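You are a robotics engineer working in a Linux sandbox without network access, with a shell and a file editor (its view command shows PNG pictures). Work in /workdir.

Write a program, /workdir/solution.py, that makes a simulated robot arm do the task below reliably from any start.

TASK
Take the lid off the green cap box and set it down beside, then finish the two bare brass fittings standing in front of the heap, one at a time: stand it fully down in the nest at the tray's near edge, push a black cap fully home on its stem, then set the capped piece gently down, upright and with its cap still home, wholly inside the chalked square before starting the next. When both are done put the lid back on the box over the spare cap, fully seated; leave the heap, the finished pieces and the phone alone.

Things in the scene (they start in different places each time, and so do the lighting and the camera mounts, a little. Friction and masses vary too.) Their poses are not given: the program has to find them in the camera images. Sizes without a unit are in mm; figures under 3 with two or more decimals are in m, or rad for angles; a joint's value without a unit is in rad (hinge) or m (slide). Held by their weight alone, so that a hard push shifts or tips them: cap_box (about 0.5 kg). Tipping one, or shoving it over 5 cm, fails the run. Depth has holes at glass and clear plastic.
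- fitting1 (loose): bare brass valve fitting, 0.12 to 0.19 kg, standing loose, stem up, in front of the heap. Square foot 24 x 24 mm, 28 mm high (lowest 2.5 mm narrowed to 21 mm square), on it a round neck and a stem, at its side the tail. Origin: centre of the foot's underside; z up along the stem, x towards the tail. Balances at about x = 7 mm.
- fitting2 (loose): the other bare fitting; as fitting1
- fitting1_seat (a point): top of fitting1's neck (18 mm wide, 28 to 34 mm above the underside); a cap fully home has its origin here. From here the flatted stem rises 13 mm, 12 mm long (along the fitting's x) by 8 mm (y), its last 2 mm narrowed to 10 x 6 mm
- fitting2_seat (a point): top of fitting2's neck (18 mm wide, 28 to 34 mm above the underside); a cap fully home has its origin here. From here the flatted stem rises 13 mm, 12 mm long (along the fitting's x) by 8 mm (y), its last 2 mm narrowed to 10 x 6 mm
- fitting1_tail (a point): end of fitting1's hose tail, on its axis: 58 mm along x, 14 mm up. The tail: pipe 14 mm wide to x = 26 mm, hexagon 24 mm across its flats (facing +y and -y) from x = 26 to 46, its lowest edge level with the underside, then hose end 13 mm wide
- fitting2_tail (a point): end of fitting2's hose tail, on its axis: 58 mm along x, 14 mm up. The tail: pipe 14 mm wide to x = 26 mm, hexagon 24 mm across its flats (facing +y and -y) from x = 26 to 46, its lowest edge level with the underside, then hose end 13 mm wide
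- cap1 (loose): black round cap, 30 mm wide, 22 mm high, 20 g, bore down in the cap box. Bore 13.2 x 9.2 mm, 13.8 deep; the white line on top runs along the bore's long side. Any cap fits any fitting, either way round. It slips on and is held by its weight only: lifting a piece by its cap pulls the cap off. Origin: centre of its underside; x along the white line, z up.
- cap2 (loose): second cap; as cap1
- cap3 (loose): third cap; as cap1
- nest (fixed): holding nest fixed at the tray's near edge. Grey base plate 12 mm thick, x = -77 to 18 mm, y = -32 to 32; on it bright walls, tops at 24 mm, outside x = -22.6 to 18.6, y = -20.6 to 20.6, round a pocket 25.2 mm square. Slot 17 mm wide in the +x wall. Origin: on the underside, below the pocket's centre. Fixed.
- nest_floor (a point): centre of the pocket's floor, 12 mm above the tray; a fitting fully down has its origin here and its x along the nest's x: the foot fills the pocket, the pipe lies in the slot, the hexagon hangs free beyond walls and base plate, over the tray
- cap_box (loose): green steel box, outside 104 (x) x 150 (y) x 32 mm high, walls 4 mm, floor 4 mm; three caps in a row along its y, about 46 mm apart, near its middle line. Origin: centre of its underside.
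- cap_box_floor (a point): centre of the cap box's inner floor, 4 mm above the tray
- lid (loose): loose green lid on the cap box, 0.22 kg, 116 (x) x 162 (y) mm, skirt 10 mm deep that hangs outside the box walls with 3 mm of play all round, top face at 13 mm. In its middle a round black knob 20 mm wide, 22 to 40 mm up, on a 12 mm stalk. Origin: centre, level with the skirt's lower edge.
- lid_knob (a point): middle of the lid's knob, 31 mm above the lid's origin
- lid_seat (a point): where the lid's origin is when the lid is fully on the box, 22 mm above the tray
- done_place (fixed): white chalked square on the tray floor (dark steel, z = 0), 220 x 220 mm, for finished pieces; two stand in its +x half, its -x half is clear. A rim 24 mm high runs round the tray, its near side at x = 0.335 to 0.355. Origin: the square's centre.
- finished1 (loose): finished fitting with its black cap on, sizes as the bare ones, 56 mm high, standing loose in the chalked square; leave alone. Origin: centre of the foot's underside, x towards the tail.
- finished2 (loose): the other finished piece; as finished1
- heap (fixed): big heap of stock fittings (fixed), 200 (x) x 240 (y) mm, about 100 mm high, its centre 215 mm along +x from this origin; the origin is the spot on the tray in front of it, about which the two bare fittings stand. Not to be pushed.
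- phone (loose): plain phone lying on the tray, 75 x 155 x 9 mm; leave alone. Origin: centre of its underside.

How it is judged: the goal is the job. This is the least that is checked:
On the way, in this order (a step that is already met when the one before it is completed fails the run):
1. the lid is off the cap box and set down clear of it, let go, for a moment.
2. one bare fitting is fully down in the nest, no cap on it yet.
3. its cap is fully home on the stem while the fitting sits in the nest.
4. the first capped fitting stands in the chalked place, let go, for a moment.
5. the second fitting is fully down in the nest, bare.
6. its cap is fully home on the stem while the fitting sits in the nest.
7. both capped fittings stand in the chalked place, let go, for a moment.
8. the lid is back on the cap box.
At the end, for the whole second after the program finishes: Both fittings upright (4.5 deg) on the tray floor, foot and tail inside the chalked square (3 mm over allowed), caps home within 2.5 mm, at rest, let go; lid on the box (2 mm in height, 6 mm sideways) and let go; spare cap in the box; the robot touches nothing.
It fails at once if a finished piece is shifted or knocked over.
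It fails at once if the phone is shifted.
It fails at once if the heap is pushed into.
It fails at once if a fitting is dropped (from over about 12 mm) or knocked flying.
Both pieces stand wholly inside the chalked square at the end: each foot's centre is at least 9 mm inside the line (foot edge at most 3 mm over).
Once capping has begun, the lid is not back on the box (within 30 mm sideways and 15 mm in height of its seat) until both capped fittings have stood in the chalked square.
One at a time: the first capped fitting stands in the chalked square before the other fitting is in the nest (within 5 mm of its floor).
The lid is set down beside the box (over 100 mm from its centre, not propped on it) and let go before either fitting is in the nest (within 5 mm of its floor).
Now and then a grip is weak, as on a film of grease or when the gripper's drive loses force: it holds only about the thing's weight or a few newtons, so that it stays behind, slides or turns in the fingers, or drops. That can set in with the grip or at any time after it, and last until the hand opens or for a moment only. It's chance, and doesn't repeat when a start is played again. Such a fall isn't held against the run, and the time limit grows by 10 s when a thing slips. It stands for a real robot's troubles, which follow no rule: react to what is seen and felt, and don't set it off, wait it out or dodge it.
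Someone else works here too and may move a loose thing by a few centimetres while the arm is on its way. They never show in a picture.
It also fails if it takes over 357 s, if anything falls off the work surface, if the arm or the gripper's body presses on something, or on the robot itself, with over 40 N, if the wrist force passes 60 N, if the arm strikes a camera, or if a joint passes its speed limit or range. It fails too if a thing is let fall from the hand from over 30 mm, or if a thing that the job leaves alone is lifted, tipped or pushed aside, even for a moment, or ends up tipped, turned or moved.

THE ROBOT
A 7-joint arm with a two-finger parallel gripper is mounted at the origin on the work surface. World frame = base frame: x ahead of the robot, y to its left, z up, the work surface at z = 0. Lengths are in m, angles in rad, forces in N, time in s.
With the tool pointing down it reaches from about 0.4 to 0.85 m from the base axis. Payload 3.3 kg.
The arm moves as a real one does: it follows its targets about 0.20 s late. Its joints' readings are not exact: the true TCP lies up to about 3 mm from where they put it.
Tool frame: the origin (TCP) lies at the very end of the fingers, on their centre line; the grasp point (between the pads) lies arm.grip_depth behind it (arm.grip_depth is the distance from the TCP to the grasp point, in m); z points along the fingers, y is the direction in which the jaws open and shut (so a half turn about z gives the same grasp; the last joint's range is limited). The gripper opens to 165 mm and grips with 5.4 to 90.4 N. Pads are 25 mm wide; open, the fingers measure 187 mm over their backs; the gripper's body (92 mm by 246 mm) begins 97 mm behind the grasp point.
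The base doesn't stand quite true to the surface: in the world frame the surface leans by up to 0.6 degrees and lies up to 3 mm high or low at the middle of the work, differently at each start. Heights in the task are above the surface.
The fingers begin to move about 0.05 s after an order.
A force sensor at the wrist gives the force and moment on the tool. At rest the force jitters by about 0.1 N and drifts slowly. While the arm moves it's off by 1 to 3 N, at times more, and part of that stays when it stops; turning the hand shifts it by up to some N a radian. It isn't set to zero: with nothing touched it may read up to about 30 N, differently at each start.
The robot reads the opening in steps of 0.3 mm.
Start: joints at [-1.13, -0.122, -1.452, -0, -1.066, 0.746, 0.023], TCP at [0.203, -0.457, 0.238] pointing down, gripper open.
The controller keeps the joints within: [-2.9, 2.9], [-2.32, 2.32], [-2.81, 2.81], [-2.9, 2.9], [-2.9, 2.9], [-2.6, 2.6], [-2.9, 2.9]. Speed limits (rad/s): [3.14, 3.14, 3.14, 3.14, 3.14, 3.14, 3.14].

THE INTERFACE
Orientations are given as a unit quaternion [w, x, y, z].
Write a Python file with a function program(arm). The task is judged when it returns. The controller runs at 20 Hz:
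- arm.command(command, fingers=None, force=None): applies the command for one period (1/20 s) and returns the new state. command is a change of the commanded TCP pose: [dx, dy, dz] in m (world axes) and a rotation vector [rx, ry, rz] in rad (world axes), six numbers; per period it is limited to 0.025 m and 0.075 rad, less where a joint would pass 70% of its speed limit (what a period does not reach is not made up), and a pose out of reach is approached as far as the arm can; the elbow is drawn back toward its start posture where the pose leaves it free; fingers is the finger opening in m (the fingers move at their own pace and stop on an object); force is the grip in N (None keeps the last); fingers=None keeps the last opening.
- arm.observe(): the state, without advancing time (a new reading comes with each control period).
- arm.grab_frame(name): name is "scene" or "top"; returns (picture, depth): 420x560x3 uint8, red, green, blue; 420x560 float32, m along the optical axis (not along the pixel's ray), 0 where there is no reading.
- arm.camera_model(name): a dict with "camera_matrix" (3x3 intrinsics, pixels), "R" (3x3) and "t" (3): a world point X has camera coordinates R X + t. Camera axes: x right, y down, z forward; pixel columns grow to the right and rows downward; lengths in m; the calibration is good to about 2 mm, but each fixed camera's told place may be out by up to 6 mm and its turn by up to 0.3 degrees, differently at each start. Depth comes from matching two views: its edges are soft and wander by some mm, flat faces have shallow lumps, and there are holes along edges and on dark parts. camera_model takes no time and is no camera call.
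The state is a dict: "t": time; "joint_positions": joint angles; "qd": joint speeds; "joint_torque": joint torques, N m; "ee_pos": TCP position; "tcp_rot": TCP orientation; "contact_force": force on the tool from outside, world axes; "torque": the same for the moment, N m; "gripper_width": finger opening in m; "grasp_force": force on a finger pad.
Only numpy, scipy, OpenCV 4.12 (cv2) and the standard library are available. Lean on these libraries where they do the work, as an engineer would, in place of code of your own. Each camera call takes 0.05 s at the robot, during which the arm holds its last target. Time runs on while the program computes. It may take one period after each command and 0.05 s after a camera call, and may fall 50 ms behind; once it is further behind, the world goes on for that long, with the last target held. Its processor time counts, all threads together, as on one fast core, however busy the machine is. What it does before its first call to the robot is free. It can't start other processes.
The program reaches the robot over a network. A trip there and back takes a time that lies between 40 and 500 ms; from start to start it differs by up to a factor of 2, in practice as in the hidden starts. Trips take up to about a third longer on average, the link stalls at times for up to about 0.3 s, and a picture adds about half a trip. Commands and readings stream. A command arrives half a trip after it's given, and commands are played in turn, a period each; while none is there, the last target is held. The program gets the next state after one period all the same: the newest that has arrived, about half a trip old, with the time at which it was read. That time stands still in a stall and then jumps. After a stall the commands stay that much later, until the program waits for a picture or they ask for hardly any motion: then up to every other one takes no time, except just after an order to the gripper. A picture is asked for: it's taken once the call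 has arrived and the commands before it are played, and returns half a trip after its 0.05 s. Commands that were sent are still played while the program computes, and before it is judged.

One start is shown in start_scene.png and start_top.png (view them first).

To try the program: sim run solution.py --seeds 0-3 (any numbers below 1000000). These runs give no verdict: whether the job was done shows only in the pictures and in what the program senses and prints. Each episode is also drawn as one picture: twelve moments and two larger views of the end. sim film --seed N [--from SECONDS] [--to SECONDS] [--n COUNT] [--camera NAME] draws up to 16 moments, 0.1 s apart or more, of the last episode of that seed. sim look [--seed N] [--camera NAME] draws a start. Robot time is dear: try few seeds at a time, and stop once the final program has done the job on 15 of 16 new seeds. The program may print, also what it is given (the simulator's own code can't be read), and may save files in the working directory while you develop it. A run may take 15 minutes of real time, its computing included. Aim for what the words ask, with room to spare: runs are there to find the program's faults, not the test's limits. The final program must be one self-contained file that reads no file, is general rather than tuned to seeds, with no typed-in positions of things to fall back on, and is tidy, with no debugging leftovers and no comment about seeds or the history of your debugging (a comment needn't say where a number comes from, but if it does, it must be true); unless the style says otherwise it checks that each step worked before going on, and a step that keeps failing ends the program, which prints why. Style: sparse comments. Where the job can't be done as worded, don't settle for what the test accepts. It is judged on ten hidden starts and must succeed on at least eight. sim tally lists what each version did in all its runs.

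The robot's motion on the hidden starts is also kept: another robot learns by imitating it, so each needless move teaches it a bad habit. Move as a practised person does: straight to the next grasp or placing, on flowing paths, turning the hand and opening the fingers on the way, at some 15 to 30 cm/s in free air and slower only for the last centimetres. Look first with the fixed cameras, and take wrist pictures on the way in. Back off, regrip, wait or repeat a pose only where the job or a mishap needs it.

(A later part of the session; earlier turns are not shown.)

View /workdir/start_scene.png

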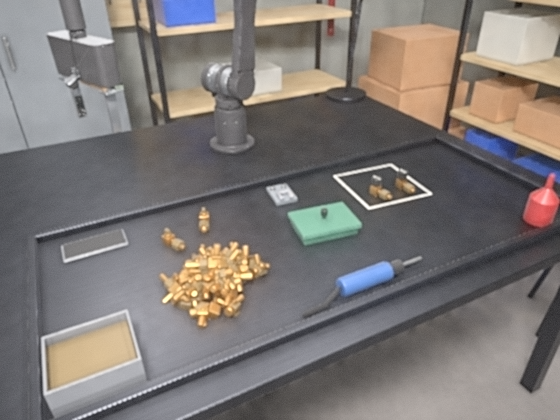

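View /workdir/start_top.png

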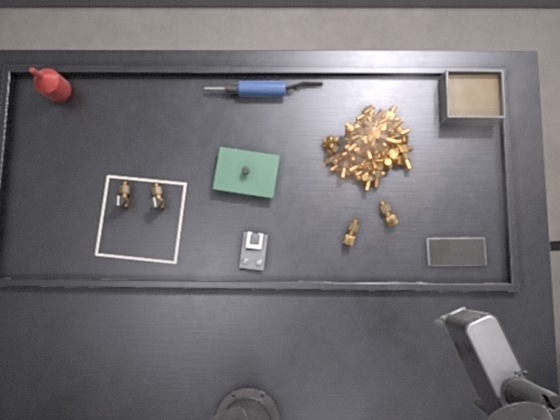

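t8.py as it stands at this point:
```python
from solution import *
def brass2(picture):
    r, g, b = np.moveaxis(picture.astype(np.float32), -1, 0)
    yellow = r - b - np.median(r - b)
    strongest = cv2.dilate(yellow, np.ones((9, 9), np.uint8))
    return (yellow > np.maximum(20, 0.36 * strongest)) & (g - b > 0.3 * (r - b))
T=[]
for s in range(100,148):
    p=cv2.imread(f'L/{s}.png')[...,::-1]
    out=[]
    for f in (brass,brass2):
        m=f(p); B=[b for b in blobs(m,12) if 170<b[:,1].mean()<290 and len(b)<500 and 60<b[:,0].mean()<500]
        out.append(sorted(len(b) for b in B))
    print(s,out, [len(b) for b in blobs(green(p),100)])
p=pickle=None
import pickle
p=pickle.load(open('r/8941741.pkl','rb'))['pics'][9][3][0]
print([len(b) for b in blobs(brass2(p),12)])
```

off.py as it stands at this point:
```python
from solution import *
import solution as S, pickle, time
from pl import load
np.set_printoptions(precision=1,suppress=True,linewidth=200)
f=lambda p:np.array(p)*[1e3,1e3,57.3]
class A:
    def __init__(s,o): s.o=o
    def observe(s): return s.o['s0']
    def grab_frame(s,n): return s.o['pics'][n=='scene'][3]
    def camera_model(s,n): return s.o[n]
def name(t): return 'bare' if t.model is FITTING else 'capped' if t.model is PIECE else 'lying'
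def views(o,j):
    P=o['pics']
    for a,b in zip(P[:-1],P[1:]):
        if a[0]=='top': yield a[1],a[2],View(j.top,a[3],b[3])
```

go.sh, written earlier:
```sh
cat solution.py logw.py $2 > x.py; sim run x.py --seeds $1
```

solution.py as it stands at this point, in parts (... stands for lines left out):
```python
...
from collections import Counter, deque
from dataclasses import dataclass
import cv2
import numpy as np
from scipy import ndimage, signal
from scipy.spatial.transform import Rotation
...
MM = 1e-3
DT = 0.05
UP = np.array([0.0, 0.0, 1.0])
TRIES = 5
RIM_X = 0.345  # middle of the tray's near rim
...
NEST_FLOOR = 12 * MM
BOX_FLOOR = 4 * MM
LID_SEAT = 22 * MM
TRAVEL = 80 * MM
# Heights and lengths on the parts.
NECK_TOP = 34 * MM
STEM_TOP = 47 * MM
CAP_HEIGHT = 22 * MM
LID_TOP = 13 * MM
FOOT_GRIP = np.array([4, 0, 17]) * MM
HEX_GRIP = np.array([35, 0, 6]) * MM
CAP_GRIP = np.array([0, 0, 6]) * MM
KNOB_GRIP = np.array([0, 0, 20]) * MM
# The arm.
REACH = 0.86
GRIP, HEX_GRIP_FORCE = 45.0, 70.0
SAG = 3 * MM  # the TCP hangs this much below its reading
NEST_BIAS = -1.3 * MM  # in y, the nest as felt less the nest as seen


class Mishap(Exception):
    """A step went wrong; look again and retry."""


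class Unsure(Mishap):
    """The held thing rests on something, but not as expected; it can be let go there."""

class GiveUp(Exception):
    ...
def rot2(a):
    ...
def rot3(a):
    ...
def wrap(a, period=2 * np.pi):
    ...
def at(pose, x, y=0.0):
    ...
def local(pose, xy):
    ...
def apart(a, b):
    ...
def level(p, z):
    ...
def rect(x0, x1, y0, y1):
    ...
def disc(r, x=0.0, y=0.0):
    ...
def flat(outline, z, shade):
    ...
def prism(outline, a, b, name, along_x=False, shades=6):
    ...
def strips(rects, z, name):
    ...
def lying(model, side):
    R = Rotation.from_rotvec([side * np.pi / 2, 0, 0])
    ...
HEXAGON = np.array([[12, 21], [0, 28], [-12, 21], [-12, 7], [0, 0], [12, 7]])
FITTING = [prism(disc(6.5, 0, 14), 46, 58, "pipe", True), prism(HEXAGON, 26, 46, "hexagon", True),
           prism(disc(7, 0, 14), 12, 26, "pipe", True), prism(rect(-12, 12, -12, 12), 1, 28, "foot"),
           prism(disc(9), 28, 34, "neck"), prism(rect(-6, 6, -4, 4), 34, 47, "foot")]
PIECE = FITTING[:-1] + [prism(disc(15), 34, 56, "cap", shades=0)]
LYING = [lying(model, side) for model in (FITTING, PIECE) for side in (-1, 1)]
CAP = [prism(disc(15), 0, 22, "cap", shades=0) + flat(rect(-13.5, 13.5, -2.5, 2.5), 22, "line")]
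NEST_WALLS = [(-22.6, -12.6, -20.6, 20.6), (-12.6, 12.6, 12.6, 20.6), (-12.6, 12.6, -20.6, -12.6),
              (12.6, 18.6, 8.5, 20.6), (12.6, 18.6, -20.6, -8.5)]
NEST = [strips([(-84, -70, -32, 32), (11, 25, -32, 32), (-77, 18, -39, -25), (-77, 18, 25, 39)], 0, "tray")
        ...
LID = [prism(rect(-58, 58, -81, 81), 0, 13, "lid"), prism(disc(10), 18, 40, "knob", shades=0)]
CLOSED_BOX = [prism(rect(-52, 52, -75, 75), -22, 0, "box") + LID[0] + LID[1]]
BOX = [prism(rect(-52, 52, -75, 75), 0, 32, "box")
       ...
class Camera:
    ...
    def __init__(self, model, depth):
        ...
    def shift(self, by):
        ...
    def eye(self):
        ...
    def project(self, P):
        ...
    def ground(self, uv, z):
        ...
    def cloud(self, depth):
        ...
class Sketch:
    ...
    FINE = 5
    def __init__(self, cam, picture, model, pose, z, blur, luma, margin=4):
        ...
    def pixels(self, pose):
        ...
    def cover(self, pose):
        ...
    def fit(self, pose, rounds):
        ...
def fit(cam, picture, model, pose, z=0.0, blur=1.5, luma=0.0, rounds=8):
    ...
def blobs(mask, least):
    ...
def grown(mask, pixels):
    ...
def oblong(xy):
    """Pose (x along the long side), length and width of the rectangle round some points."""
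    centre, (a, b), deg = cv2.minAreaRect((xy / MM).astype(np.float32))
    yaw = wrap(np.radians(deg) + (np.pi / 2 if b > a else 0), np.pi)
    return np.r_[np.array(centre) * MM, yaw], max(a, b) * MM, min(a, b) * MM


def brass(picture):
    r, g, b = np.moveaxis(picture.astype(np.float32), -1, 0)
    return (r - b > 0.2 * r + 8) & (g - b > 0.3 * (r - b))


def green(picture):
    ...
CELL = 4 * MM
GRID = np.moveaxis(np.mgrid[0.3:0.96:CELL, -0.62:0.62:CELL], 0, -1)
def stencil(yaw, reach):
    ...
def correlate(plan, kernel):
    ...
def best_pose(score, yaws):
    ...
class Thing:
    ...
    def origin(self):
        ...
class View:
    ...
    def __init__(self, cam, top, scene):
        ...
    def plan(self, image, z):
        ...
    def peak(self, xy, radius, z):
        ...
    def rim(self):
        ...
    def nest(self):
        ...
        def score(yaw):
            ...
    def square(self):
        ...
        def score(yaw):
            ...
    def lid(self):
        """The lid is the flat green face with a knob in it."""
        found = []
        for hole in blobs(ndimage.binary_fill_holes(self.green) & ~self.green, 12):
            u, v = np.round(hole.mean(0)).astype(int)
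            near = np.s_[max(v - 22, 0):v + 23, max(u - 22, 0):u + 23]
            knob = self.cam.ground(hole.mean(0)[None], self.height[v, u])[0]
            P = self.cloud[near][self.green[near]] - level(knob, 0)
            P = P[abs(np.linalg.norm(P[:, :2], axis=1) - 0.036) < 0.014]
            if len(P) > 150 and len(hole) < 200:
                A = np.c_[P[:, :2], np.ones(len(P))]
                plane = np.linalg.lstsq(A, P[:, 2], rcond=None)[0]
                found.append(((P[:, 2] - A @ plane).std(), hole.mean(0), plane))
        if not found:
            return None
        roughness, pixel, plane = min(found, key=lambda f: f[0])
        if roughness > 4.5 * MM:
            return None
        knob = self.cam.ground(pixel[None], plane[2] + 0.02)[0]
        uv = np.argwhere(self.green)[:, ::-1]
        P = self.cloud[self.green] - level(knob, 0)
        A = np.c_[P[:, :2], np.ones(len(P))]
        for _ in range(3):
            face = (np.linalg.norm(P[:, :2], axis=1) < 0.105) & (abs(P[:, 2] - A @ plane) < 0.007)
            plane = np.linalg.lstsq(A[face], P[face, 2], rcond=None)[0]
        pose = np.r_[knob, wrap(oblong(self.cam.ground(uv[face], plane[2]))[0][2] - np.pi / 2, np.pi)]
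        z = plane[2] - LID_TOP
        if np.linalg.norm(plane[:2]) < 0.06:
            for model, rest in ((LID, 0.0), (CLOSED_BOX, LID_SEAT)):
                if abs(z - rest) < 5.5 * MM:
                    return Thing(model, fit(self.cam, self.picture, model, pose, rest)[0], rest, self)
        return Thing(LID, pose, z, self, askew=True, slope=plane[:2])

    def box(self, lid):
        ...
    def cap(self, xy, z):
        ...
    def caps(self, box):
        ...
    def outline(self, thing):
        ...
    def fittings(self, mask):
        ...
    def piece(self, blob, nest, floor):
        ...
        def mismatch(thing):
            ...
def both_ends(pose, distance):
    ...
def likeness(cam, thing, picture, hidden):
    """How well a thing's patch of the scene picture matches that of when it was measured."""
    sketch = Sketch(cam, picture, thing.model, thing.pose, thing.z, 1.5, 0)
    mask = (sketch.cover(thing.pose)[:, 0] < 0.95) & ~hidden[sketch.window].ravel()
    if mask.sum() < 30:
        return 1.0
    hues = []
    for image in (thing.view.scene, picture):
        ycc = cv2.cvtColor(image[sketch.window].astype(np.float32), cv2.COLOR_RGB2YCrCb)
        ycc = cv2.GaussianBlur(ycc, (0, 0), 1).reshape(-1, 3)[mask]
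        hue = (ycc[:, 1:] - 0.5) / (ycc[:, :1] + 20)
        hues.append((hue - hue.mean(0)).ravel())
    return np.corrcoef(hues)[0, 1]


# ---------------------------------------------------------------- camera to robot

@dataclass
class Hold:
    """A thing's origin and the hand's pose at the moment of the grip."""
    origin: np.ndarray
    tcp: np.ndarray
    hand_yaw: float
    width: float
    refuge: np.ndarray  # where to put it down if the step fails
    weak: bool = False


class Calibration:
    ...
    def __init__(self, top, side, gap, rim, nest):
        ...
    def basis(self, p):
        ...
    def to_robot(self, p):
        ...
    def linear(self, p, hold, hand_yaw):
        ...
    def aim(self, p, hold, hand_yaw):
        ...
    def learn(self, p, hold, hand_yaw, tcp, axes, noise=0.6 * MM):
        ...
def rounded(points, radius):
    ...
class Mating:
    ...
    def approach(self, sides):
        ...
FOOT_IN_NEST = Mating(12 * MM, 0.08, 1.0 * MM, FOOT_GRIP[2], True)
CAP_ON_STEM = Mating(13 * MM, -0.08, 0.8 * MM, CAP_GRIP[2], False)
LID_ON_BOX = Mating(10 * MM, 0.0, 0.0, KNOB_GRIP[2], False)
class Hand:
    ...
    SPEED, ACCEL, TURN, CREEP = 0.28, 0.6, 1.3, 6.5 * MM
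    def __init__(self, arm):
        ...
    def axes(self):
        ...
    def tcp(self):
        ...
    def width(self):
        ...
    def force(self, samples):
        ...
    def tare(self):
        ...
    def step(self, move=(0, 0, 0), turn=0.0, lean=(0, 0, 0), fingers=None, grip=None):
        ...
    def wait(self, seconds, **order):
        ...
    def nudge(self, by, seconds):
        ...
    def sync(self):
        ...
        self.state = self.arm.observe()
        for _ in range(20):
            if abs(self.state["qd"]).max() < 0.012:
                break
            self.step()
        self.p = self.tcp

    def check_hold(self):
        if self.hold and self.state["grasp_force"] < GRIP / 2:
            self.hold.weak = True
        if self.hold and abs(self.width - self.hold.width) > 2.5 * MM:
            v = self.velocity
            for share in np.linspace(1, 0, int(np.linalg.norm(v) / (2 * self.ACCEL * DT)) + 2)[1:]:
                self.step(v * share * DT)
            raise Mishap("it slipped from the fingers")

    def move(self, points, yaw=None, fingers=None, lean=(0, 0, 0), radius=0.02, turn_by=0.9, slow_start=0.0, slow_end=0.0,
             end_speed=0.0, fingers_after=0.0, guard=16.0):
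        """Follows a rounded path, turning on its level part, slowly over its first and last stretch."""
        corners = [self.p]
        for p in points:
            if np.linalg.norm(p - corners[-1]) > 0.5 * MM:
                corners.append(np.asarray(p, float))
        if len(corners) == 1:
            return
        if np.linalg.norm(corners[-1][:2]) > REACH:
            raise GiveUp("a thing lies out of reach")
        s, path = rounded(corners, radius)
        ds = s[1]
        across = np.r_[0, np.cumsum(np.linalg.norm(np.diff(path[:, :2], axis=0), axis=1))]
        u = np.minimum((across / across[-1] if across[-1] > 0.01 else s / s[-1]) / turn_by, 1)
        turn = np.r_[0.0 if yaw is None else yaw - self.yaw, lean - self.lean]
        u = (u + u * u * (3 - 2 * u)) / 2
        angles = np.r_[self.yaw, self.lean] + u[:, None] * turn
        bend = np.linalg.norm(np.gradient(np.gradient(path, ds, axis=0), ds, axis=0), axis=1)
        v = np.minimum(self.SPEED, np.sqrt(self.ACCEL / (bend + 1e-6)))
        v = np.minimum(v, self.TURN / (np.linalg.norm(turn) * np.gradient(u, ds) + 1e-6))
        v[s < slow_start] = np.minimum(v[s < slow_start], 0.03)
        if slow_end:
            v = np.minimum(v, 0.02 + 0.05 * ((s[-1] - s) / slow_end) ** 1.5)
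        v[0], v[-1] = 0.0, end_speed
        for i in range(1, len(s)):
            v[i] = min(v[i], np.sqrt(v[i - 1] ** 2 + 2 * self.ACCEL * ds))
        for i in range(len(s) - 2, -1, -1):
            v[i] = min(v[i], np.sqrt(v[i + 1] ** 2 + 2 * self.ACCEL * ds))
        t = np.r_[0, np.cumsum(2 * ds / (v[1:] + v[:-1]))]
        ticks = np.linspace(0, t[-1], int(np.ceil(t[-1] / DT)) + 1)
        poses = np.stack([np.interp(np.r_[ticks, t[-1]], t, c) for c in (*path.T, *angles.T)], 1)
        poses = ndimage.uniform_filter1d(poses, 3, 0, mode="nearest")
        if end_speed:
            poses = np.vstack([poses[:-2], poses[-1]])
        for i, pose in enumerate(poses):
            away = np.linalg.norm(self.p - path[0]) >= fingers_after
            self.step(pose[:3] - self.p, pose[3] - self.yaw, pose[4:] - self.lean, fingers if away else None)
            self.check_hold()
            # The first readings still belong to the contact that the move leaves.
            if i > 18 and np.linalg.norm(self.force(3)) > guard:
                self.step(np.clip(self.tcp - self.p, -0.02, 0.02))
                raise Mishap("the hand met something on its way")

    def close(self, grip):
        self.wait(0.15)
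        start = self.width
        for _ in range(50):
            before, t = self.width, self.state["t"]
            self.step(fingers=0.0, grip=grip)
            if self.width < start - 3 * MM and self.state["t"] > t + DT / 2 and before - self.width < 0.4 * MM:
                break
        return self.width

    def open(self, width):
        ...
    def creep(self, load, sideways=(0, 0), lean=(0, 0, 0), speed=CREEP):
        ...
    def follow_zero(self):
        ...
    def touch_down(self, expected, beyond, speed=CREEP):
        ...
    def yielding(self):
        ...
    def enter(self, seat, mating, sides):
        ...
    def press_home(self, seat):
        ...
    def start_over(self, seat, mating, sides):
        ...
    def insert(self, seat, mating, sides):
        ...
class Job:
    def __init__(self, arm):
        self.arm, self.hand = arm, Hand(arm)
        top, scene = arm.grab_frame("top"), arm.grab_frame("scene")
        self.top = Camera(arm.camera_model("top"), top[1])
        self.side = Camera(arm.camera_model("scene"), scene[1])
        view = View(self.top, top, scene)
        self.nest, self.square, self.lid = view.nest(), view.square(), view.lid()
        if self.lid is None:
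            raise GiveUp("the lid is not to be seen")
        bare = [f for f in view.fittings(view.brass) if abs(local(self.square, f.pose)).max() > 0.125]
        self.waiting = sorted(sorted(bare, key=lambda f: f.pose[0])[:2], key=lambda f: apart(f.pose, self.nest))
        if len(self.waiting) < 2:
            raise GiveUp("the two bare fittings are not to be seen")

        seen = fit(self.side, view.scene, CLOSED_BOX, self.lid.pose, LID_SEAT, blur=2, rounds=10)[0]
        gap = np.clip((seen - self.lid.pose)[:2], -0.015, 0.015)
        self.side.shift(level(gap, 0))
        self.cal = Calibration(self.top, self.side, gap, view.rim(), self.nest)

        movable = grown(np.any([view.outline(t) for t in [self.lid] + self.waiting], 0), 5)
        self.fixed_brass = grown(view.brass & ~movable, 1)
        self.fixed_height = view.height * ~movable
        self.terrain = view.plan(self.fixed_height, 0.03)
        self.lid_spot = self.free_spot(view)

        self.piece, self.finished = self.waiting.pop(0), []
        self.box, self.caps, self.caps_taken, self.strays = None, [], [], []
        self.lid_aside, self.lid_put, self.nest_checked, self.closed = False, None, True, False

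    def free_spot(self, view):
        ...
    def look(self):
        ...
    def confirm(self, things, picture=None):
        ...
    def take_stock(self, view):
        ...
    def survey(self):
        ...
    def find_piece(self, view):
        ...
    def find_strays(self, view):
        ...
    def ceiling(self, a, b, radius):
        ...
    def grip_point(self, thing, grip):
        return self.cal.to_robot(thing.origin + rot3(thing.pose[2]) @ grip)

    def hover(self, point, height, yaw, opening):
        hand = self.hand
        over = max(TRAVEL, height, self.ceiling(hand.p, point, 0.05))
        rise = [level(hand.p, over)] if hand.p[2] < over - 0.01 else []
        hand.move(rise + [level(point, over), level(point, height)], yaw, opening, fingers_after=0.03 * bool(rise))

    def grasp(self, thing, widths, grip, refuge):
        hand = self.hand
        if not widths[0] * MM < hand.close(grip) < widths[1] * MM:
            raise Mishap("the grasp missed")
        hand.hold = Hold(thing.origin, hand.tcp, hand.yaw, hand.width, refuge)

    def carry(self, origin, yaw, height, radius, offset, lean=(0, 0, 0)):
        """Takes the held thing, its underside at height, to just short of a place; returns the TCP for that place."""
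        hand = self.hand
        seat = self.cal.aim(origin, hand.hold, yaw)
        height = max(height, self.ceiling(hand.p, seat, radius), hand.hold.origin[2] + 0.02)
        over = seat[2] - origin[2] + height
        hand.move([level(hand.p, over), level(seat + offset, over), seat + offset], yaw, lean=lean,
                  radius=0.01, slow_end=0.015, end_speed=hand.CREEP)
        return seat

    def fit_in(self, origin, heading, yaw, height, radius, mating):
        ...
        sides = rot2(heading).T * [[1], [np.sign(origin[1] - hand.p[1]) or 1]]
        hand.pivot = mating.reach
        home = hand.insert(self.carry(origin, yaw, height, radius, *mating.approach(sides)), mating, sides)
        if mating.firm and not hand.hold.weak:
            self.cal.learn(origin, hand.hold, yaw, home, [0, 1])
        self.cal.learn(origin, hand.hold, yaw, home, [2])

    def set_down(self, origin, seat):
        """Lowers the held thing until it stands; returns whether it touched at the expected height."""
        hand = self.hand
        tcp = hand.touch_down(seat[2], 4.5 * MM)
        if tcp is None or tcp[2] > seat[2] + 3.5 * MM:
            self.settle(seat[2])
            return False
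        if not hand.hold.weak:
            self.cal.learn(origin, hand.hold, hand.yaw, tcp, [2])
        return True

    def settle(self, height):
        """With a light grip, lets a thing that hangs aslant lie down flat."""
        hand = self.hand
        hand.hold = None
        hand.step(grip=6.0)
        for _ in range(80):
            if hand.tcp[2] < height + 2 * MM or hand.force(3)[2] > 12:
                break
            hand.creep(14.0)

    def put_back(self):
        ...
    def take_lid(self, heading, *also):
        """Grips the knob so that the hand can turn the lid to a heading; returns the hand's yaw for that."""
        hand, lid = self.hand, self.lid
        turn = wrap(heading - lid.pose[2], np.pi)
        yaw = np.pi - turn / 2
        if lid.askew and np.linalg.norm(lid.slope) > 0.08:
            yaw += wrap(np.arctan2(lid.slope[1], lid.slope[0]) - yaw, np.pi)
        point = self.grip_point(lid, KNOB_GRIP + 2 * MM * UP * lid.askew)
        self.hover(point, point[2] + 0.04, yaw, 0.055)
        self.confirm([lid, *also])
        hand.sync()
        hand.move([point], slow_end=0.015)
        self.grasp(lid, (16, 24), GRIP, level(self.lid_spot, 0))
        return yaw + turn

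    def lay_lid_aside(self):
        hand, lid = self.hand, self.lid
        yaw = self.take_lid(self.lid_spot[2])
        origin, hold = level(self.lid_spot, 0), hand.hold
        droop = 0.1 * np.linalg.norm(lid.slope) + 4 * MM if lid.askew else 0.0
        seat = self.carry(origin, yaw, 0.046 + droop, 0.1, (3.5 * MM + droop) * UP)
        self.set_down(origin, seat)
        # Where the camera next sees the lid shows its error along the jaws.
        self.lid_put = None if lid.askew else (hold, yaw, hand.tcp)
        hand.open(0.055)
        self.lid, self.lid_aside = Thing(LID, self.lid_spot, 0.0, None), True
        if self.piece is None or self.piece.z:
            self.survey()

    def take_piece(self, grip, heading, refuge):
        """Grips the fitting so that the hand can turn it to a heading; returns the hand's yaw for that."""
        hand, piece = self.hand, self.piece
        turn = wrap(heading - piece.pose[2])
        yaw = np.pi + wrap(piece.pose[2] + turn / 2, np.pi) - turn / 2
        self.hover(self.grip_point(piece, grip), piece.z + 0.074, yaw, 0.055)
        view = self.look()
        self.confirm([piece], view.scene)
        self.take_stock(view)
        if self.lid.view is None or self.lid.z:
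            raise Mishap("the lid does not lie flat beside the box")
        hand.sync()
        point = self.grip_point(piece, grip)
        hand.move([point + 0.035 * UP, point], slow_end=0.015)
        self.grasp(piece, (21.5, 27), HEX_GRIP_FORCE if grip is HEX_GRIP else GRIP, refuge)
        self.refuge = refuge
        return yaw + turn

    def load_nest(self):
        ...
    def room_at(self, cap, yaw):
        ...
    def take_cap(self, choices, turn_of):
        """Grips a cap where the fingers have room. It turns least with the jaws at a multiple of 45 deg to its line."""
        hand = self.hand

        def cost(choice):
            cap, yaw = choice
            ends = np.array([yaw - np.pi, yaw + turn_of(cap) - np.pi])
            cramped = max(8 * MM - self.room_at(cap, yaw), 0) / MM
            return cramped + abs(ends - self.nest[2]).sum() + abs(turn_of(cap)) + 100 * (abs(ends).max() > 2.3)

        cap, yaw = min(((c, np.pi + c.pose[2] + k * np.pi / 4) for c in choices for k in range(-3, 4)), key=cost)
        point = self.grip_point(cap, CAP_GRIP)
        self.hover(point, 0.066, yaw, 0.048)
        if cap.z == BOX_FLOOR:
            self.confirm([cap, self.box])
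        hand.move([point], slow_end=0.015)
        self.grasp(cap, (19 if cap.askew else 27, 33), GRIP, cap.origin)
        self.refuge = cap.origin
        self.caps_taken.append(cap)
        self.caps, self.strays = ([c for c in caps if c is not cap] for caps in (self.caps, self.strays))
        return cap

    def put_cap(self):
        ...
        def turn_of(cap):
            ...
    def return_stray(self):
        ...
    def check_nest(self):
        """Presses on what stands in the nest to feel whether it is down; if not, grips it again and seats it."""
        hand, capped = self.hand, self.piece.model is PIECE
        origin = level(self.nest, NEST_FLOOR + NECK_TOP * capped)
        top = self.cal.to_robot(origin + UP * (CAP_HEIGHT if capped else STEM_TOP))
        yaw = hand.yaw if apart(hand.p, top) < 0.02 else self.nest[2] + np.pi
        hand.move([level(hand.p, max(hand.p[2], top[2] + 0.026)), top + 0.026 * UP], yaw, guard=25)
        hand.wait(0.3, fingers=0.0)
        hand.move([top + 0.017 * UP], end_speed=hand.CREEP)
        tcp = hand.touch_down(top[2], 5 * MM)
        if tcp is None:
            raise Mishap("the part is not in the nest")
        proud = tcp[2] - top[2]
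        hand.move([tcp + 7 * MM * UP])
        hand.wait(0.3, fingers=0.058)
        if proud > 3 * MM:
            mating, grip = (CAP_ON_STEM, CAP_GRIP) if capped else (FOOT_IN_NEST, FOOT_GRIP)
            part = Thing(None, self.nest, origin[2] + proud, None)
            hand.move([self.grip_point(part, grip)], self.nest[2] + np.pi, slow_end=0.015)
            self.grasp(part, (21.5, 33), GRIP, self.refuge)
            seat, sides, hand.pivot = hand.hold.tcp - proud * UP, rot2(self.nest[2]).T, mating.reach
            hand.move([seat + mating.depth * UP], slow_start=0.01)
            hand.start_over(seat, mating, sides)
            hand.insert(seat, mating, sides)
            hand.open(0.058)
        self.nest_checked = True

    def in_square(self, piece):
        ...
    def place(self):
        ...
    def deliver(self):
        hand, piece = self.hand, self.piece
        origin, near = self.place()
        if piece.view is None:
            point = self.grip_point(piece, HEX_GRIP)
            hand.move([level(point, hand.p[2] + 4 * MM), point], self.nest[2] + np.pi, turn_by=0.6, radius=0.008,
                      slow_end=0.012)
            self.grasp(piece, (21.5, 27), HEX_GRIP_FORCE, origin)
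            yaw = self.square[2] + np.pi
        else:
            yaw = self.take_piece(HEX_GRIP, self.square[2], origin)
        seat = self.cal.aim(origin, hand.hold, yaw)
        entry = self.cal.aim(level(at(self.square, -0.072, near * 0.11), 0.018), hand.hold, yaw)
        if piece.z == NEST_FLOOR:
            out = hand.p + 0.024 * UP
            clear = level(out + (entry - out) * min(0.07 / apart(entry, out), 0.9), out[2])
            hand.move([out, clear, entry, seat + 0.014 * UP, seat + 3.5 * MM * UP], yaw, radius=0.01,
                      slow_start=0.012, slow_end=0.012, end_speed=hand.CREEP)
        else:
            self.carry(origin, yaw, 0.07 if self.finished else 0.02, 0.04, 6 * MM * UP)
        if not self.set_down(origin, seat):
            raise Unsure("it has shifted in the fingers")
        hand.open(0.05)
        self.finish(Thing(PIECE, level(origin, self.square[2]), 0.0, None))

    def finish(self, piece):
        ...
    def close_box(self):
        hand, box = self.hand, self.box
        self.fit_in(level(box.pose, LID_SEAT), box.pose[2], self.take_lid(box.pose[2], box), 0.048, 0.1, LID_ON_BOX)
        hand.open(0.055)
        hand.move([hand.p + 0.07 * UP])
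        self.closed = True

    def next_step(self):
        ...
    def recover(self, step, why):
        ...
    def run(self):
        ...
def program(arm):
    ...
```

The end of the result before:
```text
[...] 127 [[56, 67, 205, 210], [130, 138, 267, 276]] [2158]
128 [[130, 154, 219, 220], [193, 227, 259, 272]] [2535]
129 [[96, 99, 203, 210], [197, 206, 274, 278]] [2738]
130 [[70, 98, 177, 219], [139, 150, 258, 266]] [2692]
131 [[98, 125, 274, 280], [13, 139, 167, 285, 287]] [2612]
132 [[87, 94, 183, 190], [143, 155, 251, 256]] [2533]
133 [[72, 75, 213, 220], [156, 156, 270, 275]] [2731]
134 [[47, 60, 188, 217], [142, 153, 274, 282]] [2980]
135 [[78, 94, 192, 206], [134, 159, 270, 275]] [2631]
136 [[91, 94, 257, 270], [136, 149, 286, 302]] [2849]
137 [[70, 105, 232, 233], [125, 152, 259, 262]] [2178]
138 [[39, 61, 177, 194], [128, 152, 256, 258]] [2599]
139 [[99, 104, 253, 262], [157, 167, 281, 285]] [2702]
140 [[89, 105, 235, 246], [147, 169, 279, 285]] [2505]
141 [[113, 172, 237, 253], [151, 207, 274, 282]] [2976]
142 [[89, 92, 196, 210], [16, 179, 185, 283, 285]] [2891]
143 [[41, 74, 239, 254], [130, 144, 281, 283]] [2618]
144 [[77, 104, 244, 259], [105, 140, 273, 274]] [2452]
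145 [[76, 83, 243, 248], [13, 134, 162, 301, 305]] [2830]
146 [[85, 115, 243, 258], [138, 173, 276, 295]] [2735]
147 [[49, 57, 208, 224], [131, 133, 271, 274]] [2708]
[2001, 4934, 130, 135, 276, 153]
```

```bash
cd /workdir && cat > t8.py <<'E'
from solution import *
def green2(picture):
    r, g, b = np.moveaxis(picture.astype(np.float32), -1, 0)
    return (g - r - np.median(g - r) > np.minimum(0.08 * g + 4, 15)) & (g - b - np.median(g - b) > np.minimum(0.04 * g + 2, 7))
T=[]
for s in (122,126,127,137,108,131,117,134):
    p=cv2.imread(f'L/{s}.png')[...,::-1]
    b=max(blobs(green(p),100),key=len); u,v=b.mean(0).astype(int); w=np.s_[v-45:v+45,u-45:u+45]
    print(s,p[v+15,u+15],p[v+40,u],[[len(b) for b in blobs(g(p),20)] for g in (green,green2)])
    T.append(np.vstack([p[w]]+[np.dstack([g(p)[w].astype(np.uint8)*255]*3) for g in (green,green2)]))
cv2.imwrite('v2.png',cv2.resize(np.hstack(T),None,fx=2,fy=2,interpolation=0)[...,::-1])
E
python t8.py
```

View /workdir/v2.png

```text
122 [132 156 139] [133 133 138] [[1786], [2294]]
126 [117 133 122] [128 124 130] [[2001], [2551]]
127 [139 160 143] [124 122 129] [[2158], [2462]]
137 [151 182 162] [138 134 137] [[2178], [2519]]
108 [129 154 140] [125 125 133] [[2295], [2509]]
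131 [142 174 149] [115 111 113] [[2612], [2847]]
117 [146 184 157] [120 119 120] [[2875], [2921]]
134 [145 184 156] [109 111 112] [[2980], [2929]]
```

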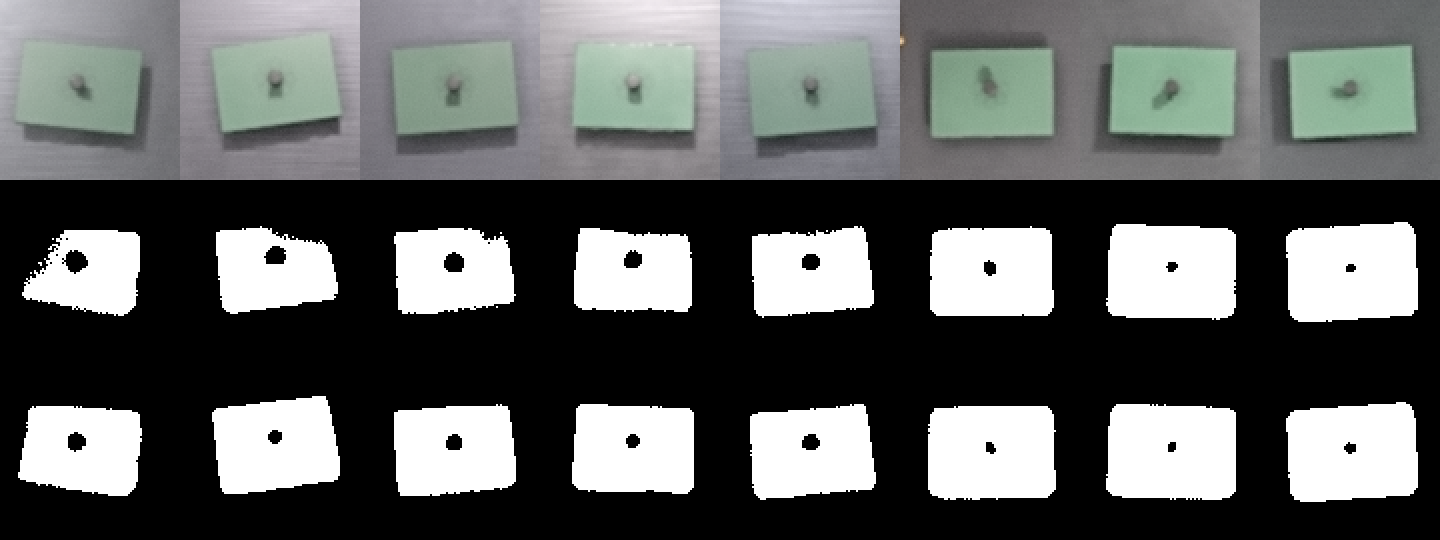

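```bash
cd /workdir && cp solution.py old.py && python - <<'E'
exec(open('ed.py').read())
cut('def brass(picture):','CELL = 4','''def balanced(picture):
    """Red, green and blue, scaled so that the tray is grey."""
    tray = np.median(picture[::4, ::4].reshape(-1, 3), 0)
    return np.moveaxis(picture * (tray[1] / tray).astype(np.float32), -1, 0)


def stands_out(tint, least, share):
    """Glare washes colours out, so a tint is judged against the strongest one near it."""
    return tint > np.maximum(least, share * cv2.dilate(tint, np.ones((9, 9), np.uint8)))


def brass(picture):
    r, g, b = balanced(picture)
    return stands_out(r - b, 24, 0.38) & (g - b > 0.3 * (r - b)) & (r > g)


def green(picture):
    r, g, b = balanced(picture)
    return ((g - r > 0.08 * g + 5) | stands_out(g - r, 10, 0.55)) & (g - b > 0.3 * (g - r))


''')
save()
E
cat > t8.py <<'E'
import old, solution as S, glob, cv2, numpy as np, pickle
from off import A,f
for s in range(100,148):
    p=cv2.imread(f'L/{s}.png')[...,::-1]
    m=S.brass(p); B=[b for b in S.blobs(m,12) if 170<b[:,1].mean()<290 and 60<b[:,0].mean()<500 and len(b)<2000]
    g=S.green(p)
    print(s,sorted(len(b) for b in B), [len(b) for b in S.blobs(g,30)],[len(b) for b in S.blobs(S.ndimage.binary_fill_holes(g)&~g,1)],end=' | ' if s%2==0 else '\n')
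seen=set()
for fn in sorted(glob.glob('r/*.pkl'),key=lambda n:-__import__('os').path.getmtime(n)):
    o=pickle.load(open(fn,'rb')); k=round(o['top']['t'][0],5)
    if k in seen or len(o['pics'])<5: continue
    seen.add(k)
    J=[m.Job(A(o)) for m in (old,S)]
    print(fn,'init',[np.abs(f(a.pose-b.pose)).max().round(1) for a,b in zip(*[[j.lid,j.piece]+j.waiting for j in J])])
    P=o['pics']
    for a,b in list(zip(P[:-1],P[1:]))[1:]:
        if a[0]!='top': continue
        for j,m in zip(J,(old,S)): j.take_stock(m.View(j.top,a[3],b[3]))
        x,y=J
        print('   ',a[1],len(x.caps),len(y.caps),[c.askew for c in y.caps if c.askew],x.box is None,y.box is None,np.abs(f(x.lid.pose-y.lid.pose)).max().round(1),x.box and y.box and np.abs(f(x.box.pose-y.box.pose)).max().round(1),[min(np.abs(f(c.pose-d.pose)).max().round(1) for d in x.caps) for c in y.caps if x.caps])
E
python t8.py | sed 's/np.float64//g'
```

```text
100 [102, 111, 277, 285] [2938] [19] | 101 [117, 120, 251, 257] [2965] [26]
102 [113, 115, 248, 250] [2679] [28] | 103 [22, 148, 209, 266, 267] [2936] [23]
104 [186, 216, 255, 260] [2832] [19] | 105 [97, 118, 230, 239] [2639] [43]
106 [96, 103, 226, 226] [2787] [18] | 107 [104, 121, 248, 251] [2767] [21]
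108 [13, 127, 131, 244, 251] [2635] [43] | 109 [129, 195, 237, 244] [2797] [35]
110 [93, 97, 244, 255] [2826] [25] | 111 [150, 203, 258, 265] [2789] [29]
112 [123, 172, 260, 264] [2713] [33] | 113 [29, 87, 114, 251, 255] [2836, 87, 176] [12]
114 [116, 133, 227, 237] [2849] [30] | 115 [117, 126, 253, 270] [2719] [47]
116 [89, 104, 236, 246] [3024] [17] | 117 [161, 197, 260, 262] [2903] [18]
118 [111, 112, 228, 230] [2815] [25] | 119 [118, 126, 259, 261] [3008] [16]
120 [112, 115, 256, 270] [2847] [17] | 121 [125, 131, 242, 244] [616, 122, 2736] [1, 24]
122 [101, 111, 219, 223] [2540] [36] | 123 [130, 143, 263, 271] [2644] [31]
124 [120, 124, 237, 240] [2846] [26] | 125 [115, 120, 222, 230] [2806] [19]
126 [119, 121, 217, 228] [2586] [36] | 127 [101, 111, 239, 241] [2576] [46]
128 [143, 172, 226, 252] [2699] [34] | 129 [132, 133, 249, 252] [2797] [31]
130 [108, 126, 216, 233] [2713] [21] | 131 [112, 128, 264, 269] [2796] [23]
132 [114, 128, 213, 220] [2687] [34] | 133 [122, 127, 246, 249] [2784] [15]
134 [116, 127, 248, 262] [2927] [25] | 135 [97, 123, 238, 243] [2768] [30]
136 [103, 112, 264, 269] [2973] [20] | 137 [102, 124, 242, 244] [2555] [35]
138 [99, 122, 218, 234] [2761] [15] | 139 [146, 151, 268, 273] [2669] [32]
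140 [116, 134, 251, 265] [2773, 125] [25] | 141 [19, 126, 137, 250, 255] [3000] [13]
142 [140, 143, 242, 246] [2961] [25] | 143 [100, 112, 254, 256] [2853, 215, 915] [27]
144 [81, 109, 242, 252] [2789] [25] | 145 [104, 126, 267, 279] [2921] [24]
146 [113, 133, 258, 270] [2750] [26] | 147 [113, 119, 241, 250] [2875] [14]
r/8941741.pkl init [(0.1), (0.4), (0.5)]
    185 0 0 [] True True 0.0 None []
    399 3 3 [] False False 0.0 0.0 [(0.0), (0.0), (0.0)]
    942 2 2 [] False False 0.0 0.1 [(0.0), (0.0)]
    942 2 2 [] False False 0.0 0.1 [(0.0), (0.0)]
r/8755447.pkl init [(0.2), (0.1), (0.6)]
    221 3 3 [] False False 0.1 0.1 [(0.0), (0.0), (0.0)]
    796 2 2 [] False False 0.0 0.1 [(0.0), (0.0)]
    1499 2 2 [] False False 0.0 0.1 [(0.0), (0.0)]
r/8754960.pkl init [(0.0), (0.2), (0.2)]
    227 3 3 [] False False 0.1 0.2 [(0.0), (0.0), (0.0)]
    780 2 2 [] False False 0.1 0.1 [(0.0), (0.0)]
    1122 2 2 [] False False 0.0 0.1 [(0.0), (0.0)]
    1655 2 2 [] False False 0.0 0.1 [(0.0), (0.0)]
r/8675926.pkl init [(0.2), (0.5), (0.3)]
    224 3 3 [] False False 0.2 0.4 [(0.0), (0.0), (0.0)]
    805 2 2 [] False False 0.0 0.2 [(0.0), (0.0)]
    1496 2 2 [] False False 0.0 0.2 [(0.0), (0.0)]
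r/8666752.pkl init [(0.0), (0.1), (0.2)]
    227 3 3 [] False False 0.0 0.0 [(0.0), (0.0), (0.0)]
    772 2 2 [] False False 0.1 0.0 [(0.0), (0.0)]
    1456 2 2 [] False False 0.1 0.0 [(0.0), (0.0)]
r/8340326.pkl init [(0.0), (0.2), (0.1)]
    218 3 3 [] False False 0.2 0.1 [(0.0), (0.0), (0.0)]
    1706 3 3 [] False False 0.1 0.1 [(0.0), (0.0), (0.0)]
r/8248743.pkl init [(0.1), (0.7), (0.3)]
    222 3 3 [] False False 0.2 0.2 [(0.0), (0.0), (0.0)]
    1297 3 3 [] False False 0.0 0.2 [(0.0), (0.0), (0.0)]
r/8244029.pkl init [(0.0), (0.1), (0.5)]
    226 3 3 [] False False 0.1 0.1 [(0.0), (0.0), (0.0)]
    1321 3 3 [] False False 0.1 0.1 [(0.0), (0.0), (0.0)]
r/8228965.pkl init [(0.1), (0.5), (0.2)]
    227 3 3 [] False False 0.0 0.1 [(0.0), (0.0), (0.0)]
    1302 3 3 [] False False 0.1 0.1 [(0.0), (0.0), (0.0)]
r/7783774.pkl init [(0.0), (0.6), (0.4)]
    477 0 0 [] True True 0.0 None []
r/7726623.pkl init [(0.0), (0.4), (0.2)]
    493 0 0 [] True True 0.1 None []
r/7719542.pkl init [(0.1), (0.3), (0.7)]
    482 0 0 [] True True 0.0 None []
r/7714843.pkl init [(0.1), (0.1), (0.3)]
    474 0 0 [] True True 0.0 None []
```

```bash
cd /workdir && python - <<'E'
exec(open('ed.py').read())
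rep('''    return ((g - r > 0.08 * g + 5) | stands_out(g - r, 10, 0.55)) & (g - b > 0.3 * (g - r))''',
'''    greenish = (g - b > 0.3 * (g - r)) & (picture[..., 1] > picture[..., 0] + 4.0)
    return greenish & ((g - r > 0.08 * g + 5) | stands_out(g - r, 10, 0.55))''')
rep('& ~self.green, 12):','& ~self.green, 5):')
cut('FOOT_GRIP = np','# The arm.','''SLIDE = 16 * MM  # how far a thing can slide down in the fingers unnoticed
''')
rep('GRIP, HEX_GRIP_FORCE = 45.0, 70.0\n','')
rep('''class Mishap(Exception):''','''@dataclass(frozen=True, eq=False)
class Grip:
    point: np.ndarray  # of the TCP, in the thing's frame
    widths: tuple  # least and greatest opening, in mm
    force: float


FOOT_GRIP = Grip(np.array([4, 0, 17]) * MM, (21.5, 27), 40.0)
HEX_GRIP = Grip(np.array([35, 0, 6]) * MM, (21.5, 27), 70.0)
CAP_GRIP = Grip(np.array([0, 0, 6]) * MM, (21, 33), 32.0)
KNOB_GRIP = Grip(np.array([0, 0, 20]) * MM, (16, 24), 25.0)


class Mishap(Exception):''')
for g in ('FOOT','CAP','KNOB'): rep(g+'_GRIP[2]',g+'_GRIP.point[2]')
rep('''    width: float
    refuge: np.ndarray  # where to put it down if the step fails
    weak: bool = False''','''    width: float
    force: float
    refuge: np.ndarray  # where to put it down if the step fails
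    weak: bool = False
    regrips_left: int = 2''')
cut('    def check_hold(self):','            v = self.velocity','''    def check_hold(self):
        if not self.hold:
            return
        change = abs(self.width - self.hold.width)
        self.hold.weak |= change > 1 * MM or self.state["grasp_force"] < 0.7 * self.hold.force
        if change > 2.5 * MM:
''')
cut('''        for i, pose in enumerate(poses):
            away''','    def close(self','''        self.follow(poses, fingers, fingers_after, guard)

    def follow(self, poses, fingers, fingers_after, guard):
        start, hold, floor = self.p, self.hold, -np.inf
        for i, pose in enumerate(poses):
            gone = np.linalg.norm(self.p - start)
            self.step(level(pose, max(pose[2], floor)) - self.p, pose[3] - self.yaw, pose[4:] - self.lean,
                      fingers if gone >= fingers_after else None)
            self.check_hold()
            if hold and gone > 8 * MM:
                hold.regrips_left = 0
            if hold and hold.weak:
                if hold.regrips_left:
                    self.regrip(start)
                    return self.follow(poses, fingers, fingers_after, guard)
                floor = min(self.p[2], poses[-1, 2] + SLIDE)
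            # The first readings still belong to the contact that the move leaves.
            if i > 18 and np.linalg.norm(self.force(3)) > guard:
                self.step(np.clip(self.tcp - self.p, -0.02, 0.02))
                raise Mishap("the hand met something on its way")

    def regrip(self, start):
        """The grip has gone slack as the lift began: let go and grip again."""
        hold = self.hold
        print("the grip is slack; gripping again")
        for _ in range(40):
            self.step(0.4 * (start - self.p), fingers=hold.width + 8 * MM)
            if self.width > hold.width + 6 * MM:
                break
        if abs(self.close(hold.force) - hold.width) > 2 * MM:
            raise Mishap("the grasp missed")
        hold.width, hold.weak, hold.regrips_left = self.width, False, hold.regrips_left - 1

''')
rep('rot3(thing.pose[2]) @ grip)','rot3(thing.pose[2]) @ grip.point)')
cut('    def grasp(self','    def carry','''    def grasp(self, thing, grip, refuge):
        hand = self.hand
        if not grip.widths[0] < hand.close(grip.force) / MM < grip.widths[1]:
            raise Mishap("the grasp missed")
        hand.hold = Hold(thing.origin, hand.tcp, hand.yaw, hand.width, grip.force, refuge)

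''')
rep("radius=0.01, slow_end=0.015, end_speed=hand.CREEP)\n        return seat","radius=0.01, slow_start=4 * MM, slow_end=0.015, end_speed=hand.CREEP)\n        return seat")
rep("self.grip_point(lid, KNOB_GRIP + 2 * MM * UP * lid.askew)","self.grip_point(lid, KNOB_GRIP) + 2 * MM * UP * lid.askew")
rep("self.grasp(lid, (16, 24), GRIP, level","self.grasp(lid, KNOB_GRIP, level")
rep("self.grasp(piece, (21.5, 27), HEX_GRIP_FORCE if grip is HEX_GRIP else GRIP, refuge)","self.grasp(piece, grip, refuge)")
rep("self.grasp(cap, (19 if cap.askew else 27, 33), GRIP, cap.origin)","self.grasp(cap, CAP_GRIP, cap.origin)")
rep("self.grasp(part, (21.5, 33), GRIP, self.refuge)","self.grasp(part, grip, self.refuge)")
rep("self.grasp(piece, (21.5, 27), HEX_GRIP_FORCE, origin)","self.grasp(piece, HEX_GRIP, origin)")
rep("0.046 + droop","0.064 + droop")
rep("box), 0.048, 0.1","box), 0.056, 0.1")
rep("out = hand.p + 0.024 * UP","out = hand.p + 0.034 * UP")
cut('    def set_down(self','    def settle','''    def set_down(self, origin, seat):
        """Lowers the held thing until it stands; returns whether it touched at about the expected height."""
        hand = self.hand
        tcp = hand.touch_down(seat[2], 4.5 * MM)
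        if tcp is None:
            return False
        if tcp[2] > seat[2] + 2.5 * MM:
            self.settle(seat[2])
            return tcp[2] < seat[2] + 9 * MM and hand.tcp[2] < seat[2] + 2.5 * MM
        if not hand.hold.weak:
            self.cal.learn(origin, hand.hold, hand.yaw, tcp, [2])
        return True

''')
rep("self.box, self.caps, self.caps_taken, self.strays = None, [], [], []","self.box, self.caps, self.caps_taken, self.strays, self.refuge = None, [], [], [], None")
save()
E
grep -n "GRIP" solution.py | grep -v "_GRIP"; grep -n "lid_put" solution.py
cat > i1.py <<'E'

# every first grip of a kind is made higher than the program believes: as if the thing had slid
_g=Job.grasp; _done=set()
def _gr(s,thing,grip,refuge):
    up={KNOB_GRIP:14,FOOT_GRIP:7,CAP_GRIP:11,HEX_GRIP:9}[grip]*MM
    key=(grip,grip is KNOB_GRIP and s.piece is None)
    if key in _done: return _g(s,thing,grip,refuge)
    _done.add(key); _say('INJECT slide',up)
    s.hand.nudge(up*UP,.4); s.hand.wait(.6); _g(s,thing,grip,refuge); s.hand.hold.tcp=s.hand.hold.tcp-up*UP
Job.grasp=_gr
E
sh go.sh 122 i1.py; sh go.sh 126 i1.py
```

```text
907:        self.lid_aside, self.lid_put, self.nest_checked, self.closed = False, None, True, False
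948:            if self.lid_put and lid.z == 0:
949:                self.cal.learn(lid.origin, *self.lid_put, [0, 1])
950:        self.lid_put = None
965:        self.lid_put = None
1125:        self.lid_put = None if lid.askew else (hold, yaw, hand.tcp)
seed 122: ran (136.1 s, 1.77 s of it while the program computed)
  peaks (forces smoothed over 0.04 s; joint_speed as a share of its limit): {'wrist_N': 27.67, 'joint_speed': 0.42}
  printed:
      5.3 #82 INJECT slide 0.014
     13.4 #231 learn [0, 1] [-1.4 -1.1] 
     14.6 #252 INJECT slide 0.007
     18.6 #333 MISHAP it hangs too low in the fingers
    load nest: it hangs too low in the fingers
     18.6 #333 put_back
     26.7 #475 survey lid ('', array([706.4, 195.4,  -7.5]), 0, '') piece ('', array([ 492.2, -251.3,  -31.2]), 0, '') caps [False, True, False] strays []
     35.6 #637 insert 578 12 find 1.7 took 3.0 err [-0.7 -0.2 -0.5]
     39.6 #710 INJECT slide 0.011
     43.5 #787 MISHAP it hangs too low in the fingers
    put cap: it hangs too low in the fingers
     43.5 #787 put_back
     52.7 #951 survey lid ('', array([706.4, 195.3,  -7.6]), 0, '') piece ('', array([471.7, -31. , -13.5]), 12, '') caps [False, True, False] strays []
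     62.6 #1142 insert 1072 13 find 1.8 took 3.5 err [ 0.6 -0.4 -0.6]
     64.8 #1185 INJECT slide 0.009000000000000001
     69.6 #1283 MISHAP it has shifted in the fingers
    deliver: it has shifted in the fingers
     73.4 #1337 survey lid ('', array([706.3, 195.4,  -7.6]), 0, '') piece ('', array([ 472.9, -373.9,  -14.6]), 0, '') caps [False, False] strays []
     85.1 #1557 insert 1487 12 find 2.1 took 3.5 err [-0.1 -0.  -0.2]
    the grip is slack; gripping again
     97.0 #1786 insert 1706 13 find 2.0 took 4.0 err [ 0.1 -0.5 -0.8]
    the grip is slack; gripping again
    108.4 #2007 INJECT slide 0.014
    115.2 #2143   stuck [False False] [ 7.2 -4.5 13.7] [ 0.9 -2.4 11.4]
    115.2 #2143 MISHAP the opening was not found
    close box: the opening was not found
    115.2 #2143 put_back
    123.1 #2286 survey lid ('', array([705.3, 195.6,  -7.7]), 0, '') piece None caps [False] strays []
    132.3 #2462 insert 2409 10 find 1.6 took 2.7 err [ 0.6 -0.4 -0.2]
    Done.
    forcedrops [647, 1644, 1845] like [0.99, 1.0, 1.0, 1.0, 0.99, 0.99, 0.99, 1.0, 0.99, 0.99, 0.99, 0.99, 0.99, 0.99]
    saved 0046299
seed 122 drawn, picture: /workdir/pics/film_60_122.png
1 run
seed 126: ran (124.04 s, 2.1 s of it while the program computed)
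  peaks (forces smoothed over 0.04 s; joint_speed as a share of its limit): {'wrist_N': 30.11, 'joint_speed': 0.47}
  printed:
      5.5 #81 INJECT slide 0.014
     14.1 #232 learn [0, 1] [-3.1 -0.8] 
     15.2 #252 INJECT slide 0.007
     16.9 #286 MISHAP the grasp missed
    load nest: the grasp missed
     20.8 #341 survey lid ('', array([720.9, 172.4,   7.4]), 0, '') piece ('', array([ 474.6, -247.4,   20.4]), 0, '') caps [False, False, False] strays []
     30.7 #520 insert 449 12 find 1.9 took 3.5 err [ 1.1  2.9 -0.5]
     34.3 #584 INJECT slide 0.011
     36.1 #621 MISHAP the grasp missed
    put cap: the grasp missed
     40.4 #684 survey lid ('', array([720.9, 172.4,   7.3]), 0, '') piece ('', array([446.3,  36.8,  22.1]), 12, '') caps [False, False, False] strays []
     50.2 #873 insert 806 13 find 1.7 took 3.3 err [-0.4 -1.4 -0.2]
     53.0 #928 INJECT slide 0.009000000000000001
     57.5 #1018 MISHAP it has shifted in the fingers
    deliver: it has shifted in the fingers
     61.1 #1070 survey lid ('', array([720.9, 172.4,   7.3]), 0, '') piece ('', array([ 506.3, -356.6,  -16. ]), 0, '') caps [False, False] strays []
     73.5 #1300 insert 1223 12 find 1.9 took 3.9 err [ 1.2  0.8 -0.2]
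    the grip is slack; gripping again
     85.4 #1529 insert 1447 13 find 2.0 took 4.1 err [ 0.1 -0.1 -0.9]
     95.6 #1725 INJECT slide 0.014
    102.5 #1864   stuck [False False] [ 7.1 -2.9 13.8] [ 1.6 -1.6 10.6]
    102.5 #1864 MISHAP the opening was not found
    close box: the opening was not found
    102.5 #1864 put_back
    110.9 #2013 survey lid ('', array([717.3, 171.6,   7.4]), 0, '') piece None caps [False] strays []
    120.1 #2189 insert 2137 10 find 1.6 took 2.6 err [ 0.3  0.1 -0.1]
    Done.
    forcedrops [884, 1382, 1542, 1661] like [1.0, 1.0, 1.0, 0.99, 0.99, 0.99, 0.99, 1.0, 0.99, 0.99, 1.0, 1.0, 1.0, 1.0]
    saved 0543260
seed 126 drawn, picture: /workdir/pics/film_61_126.png
1 run
```

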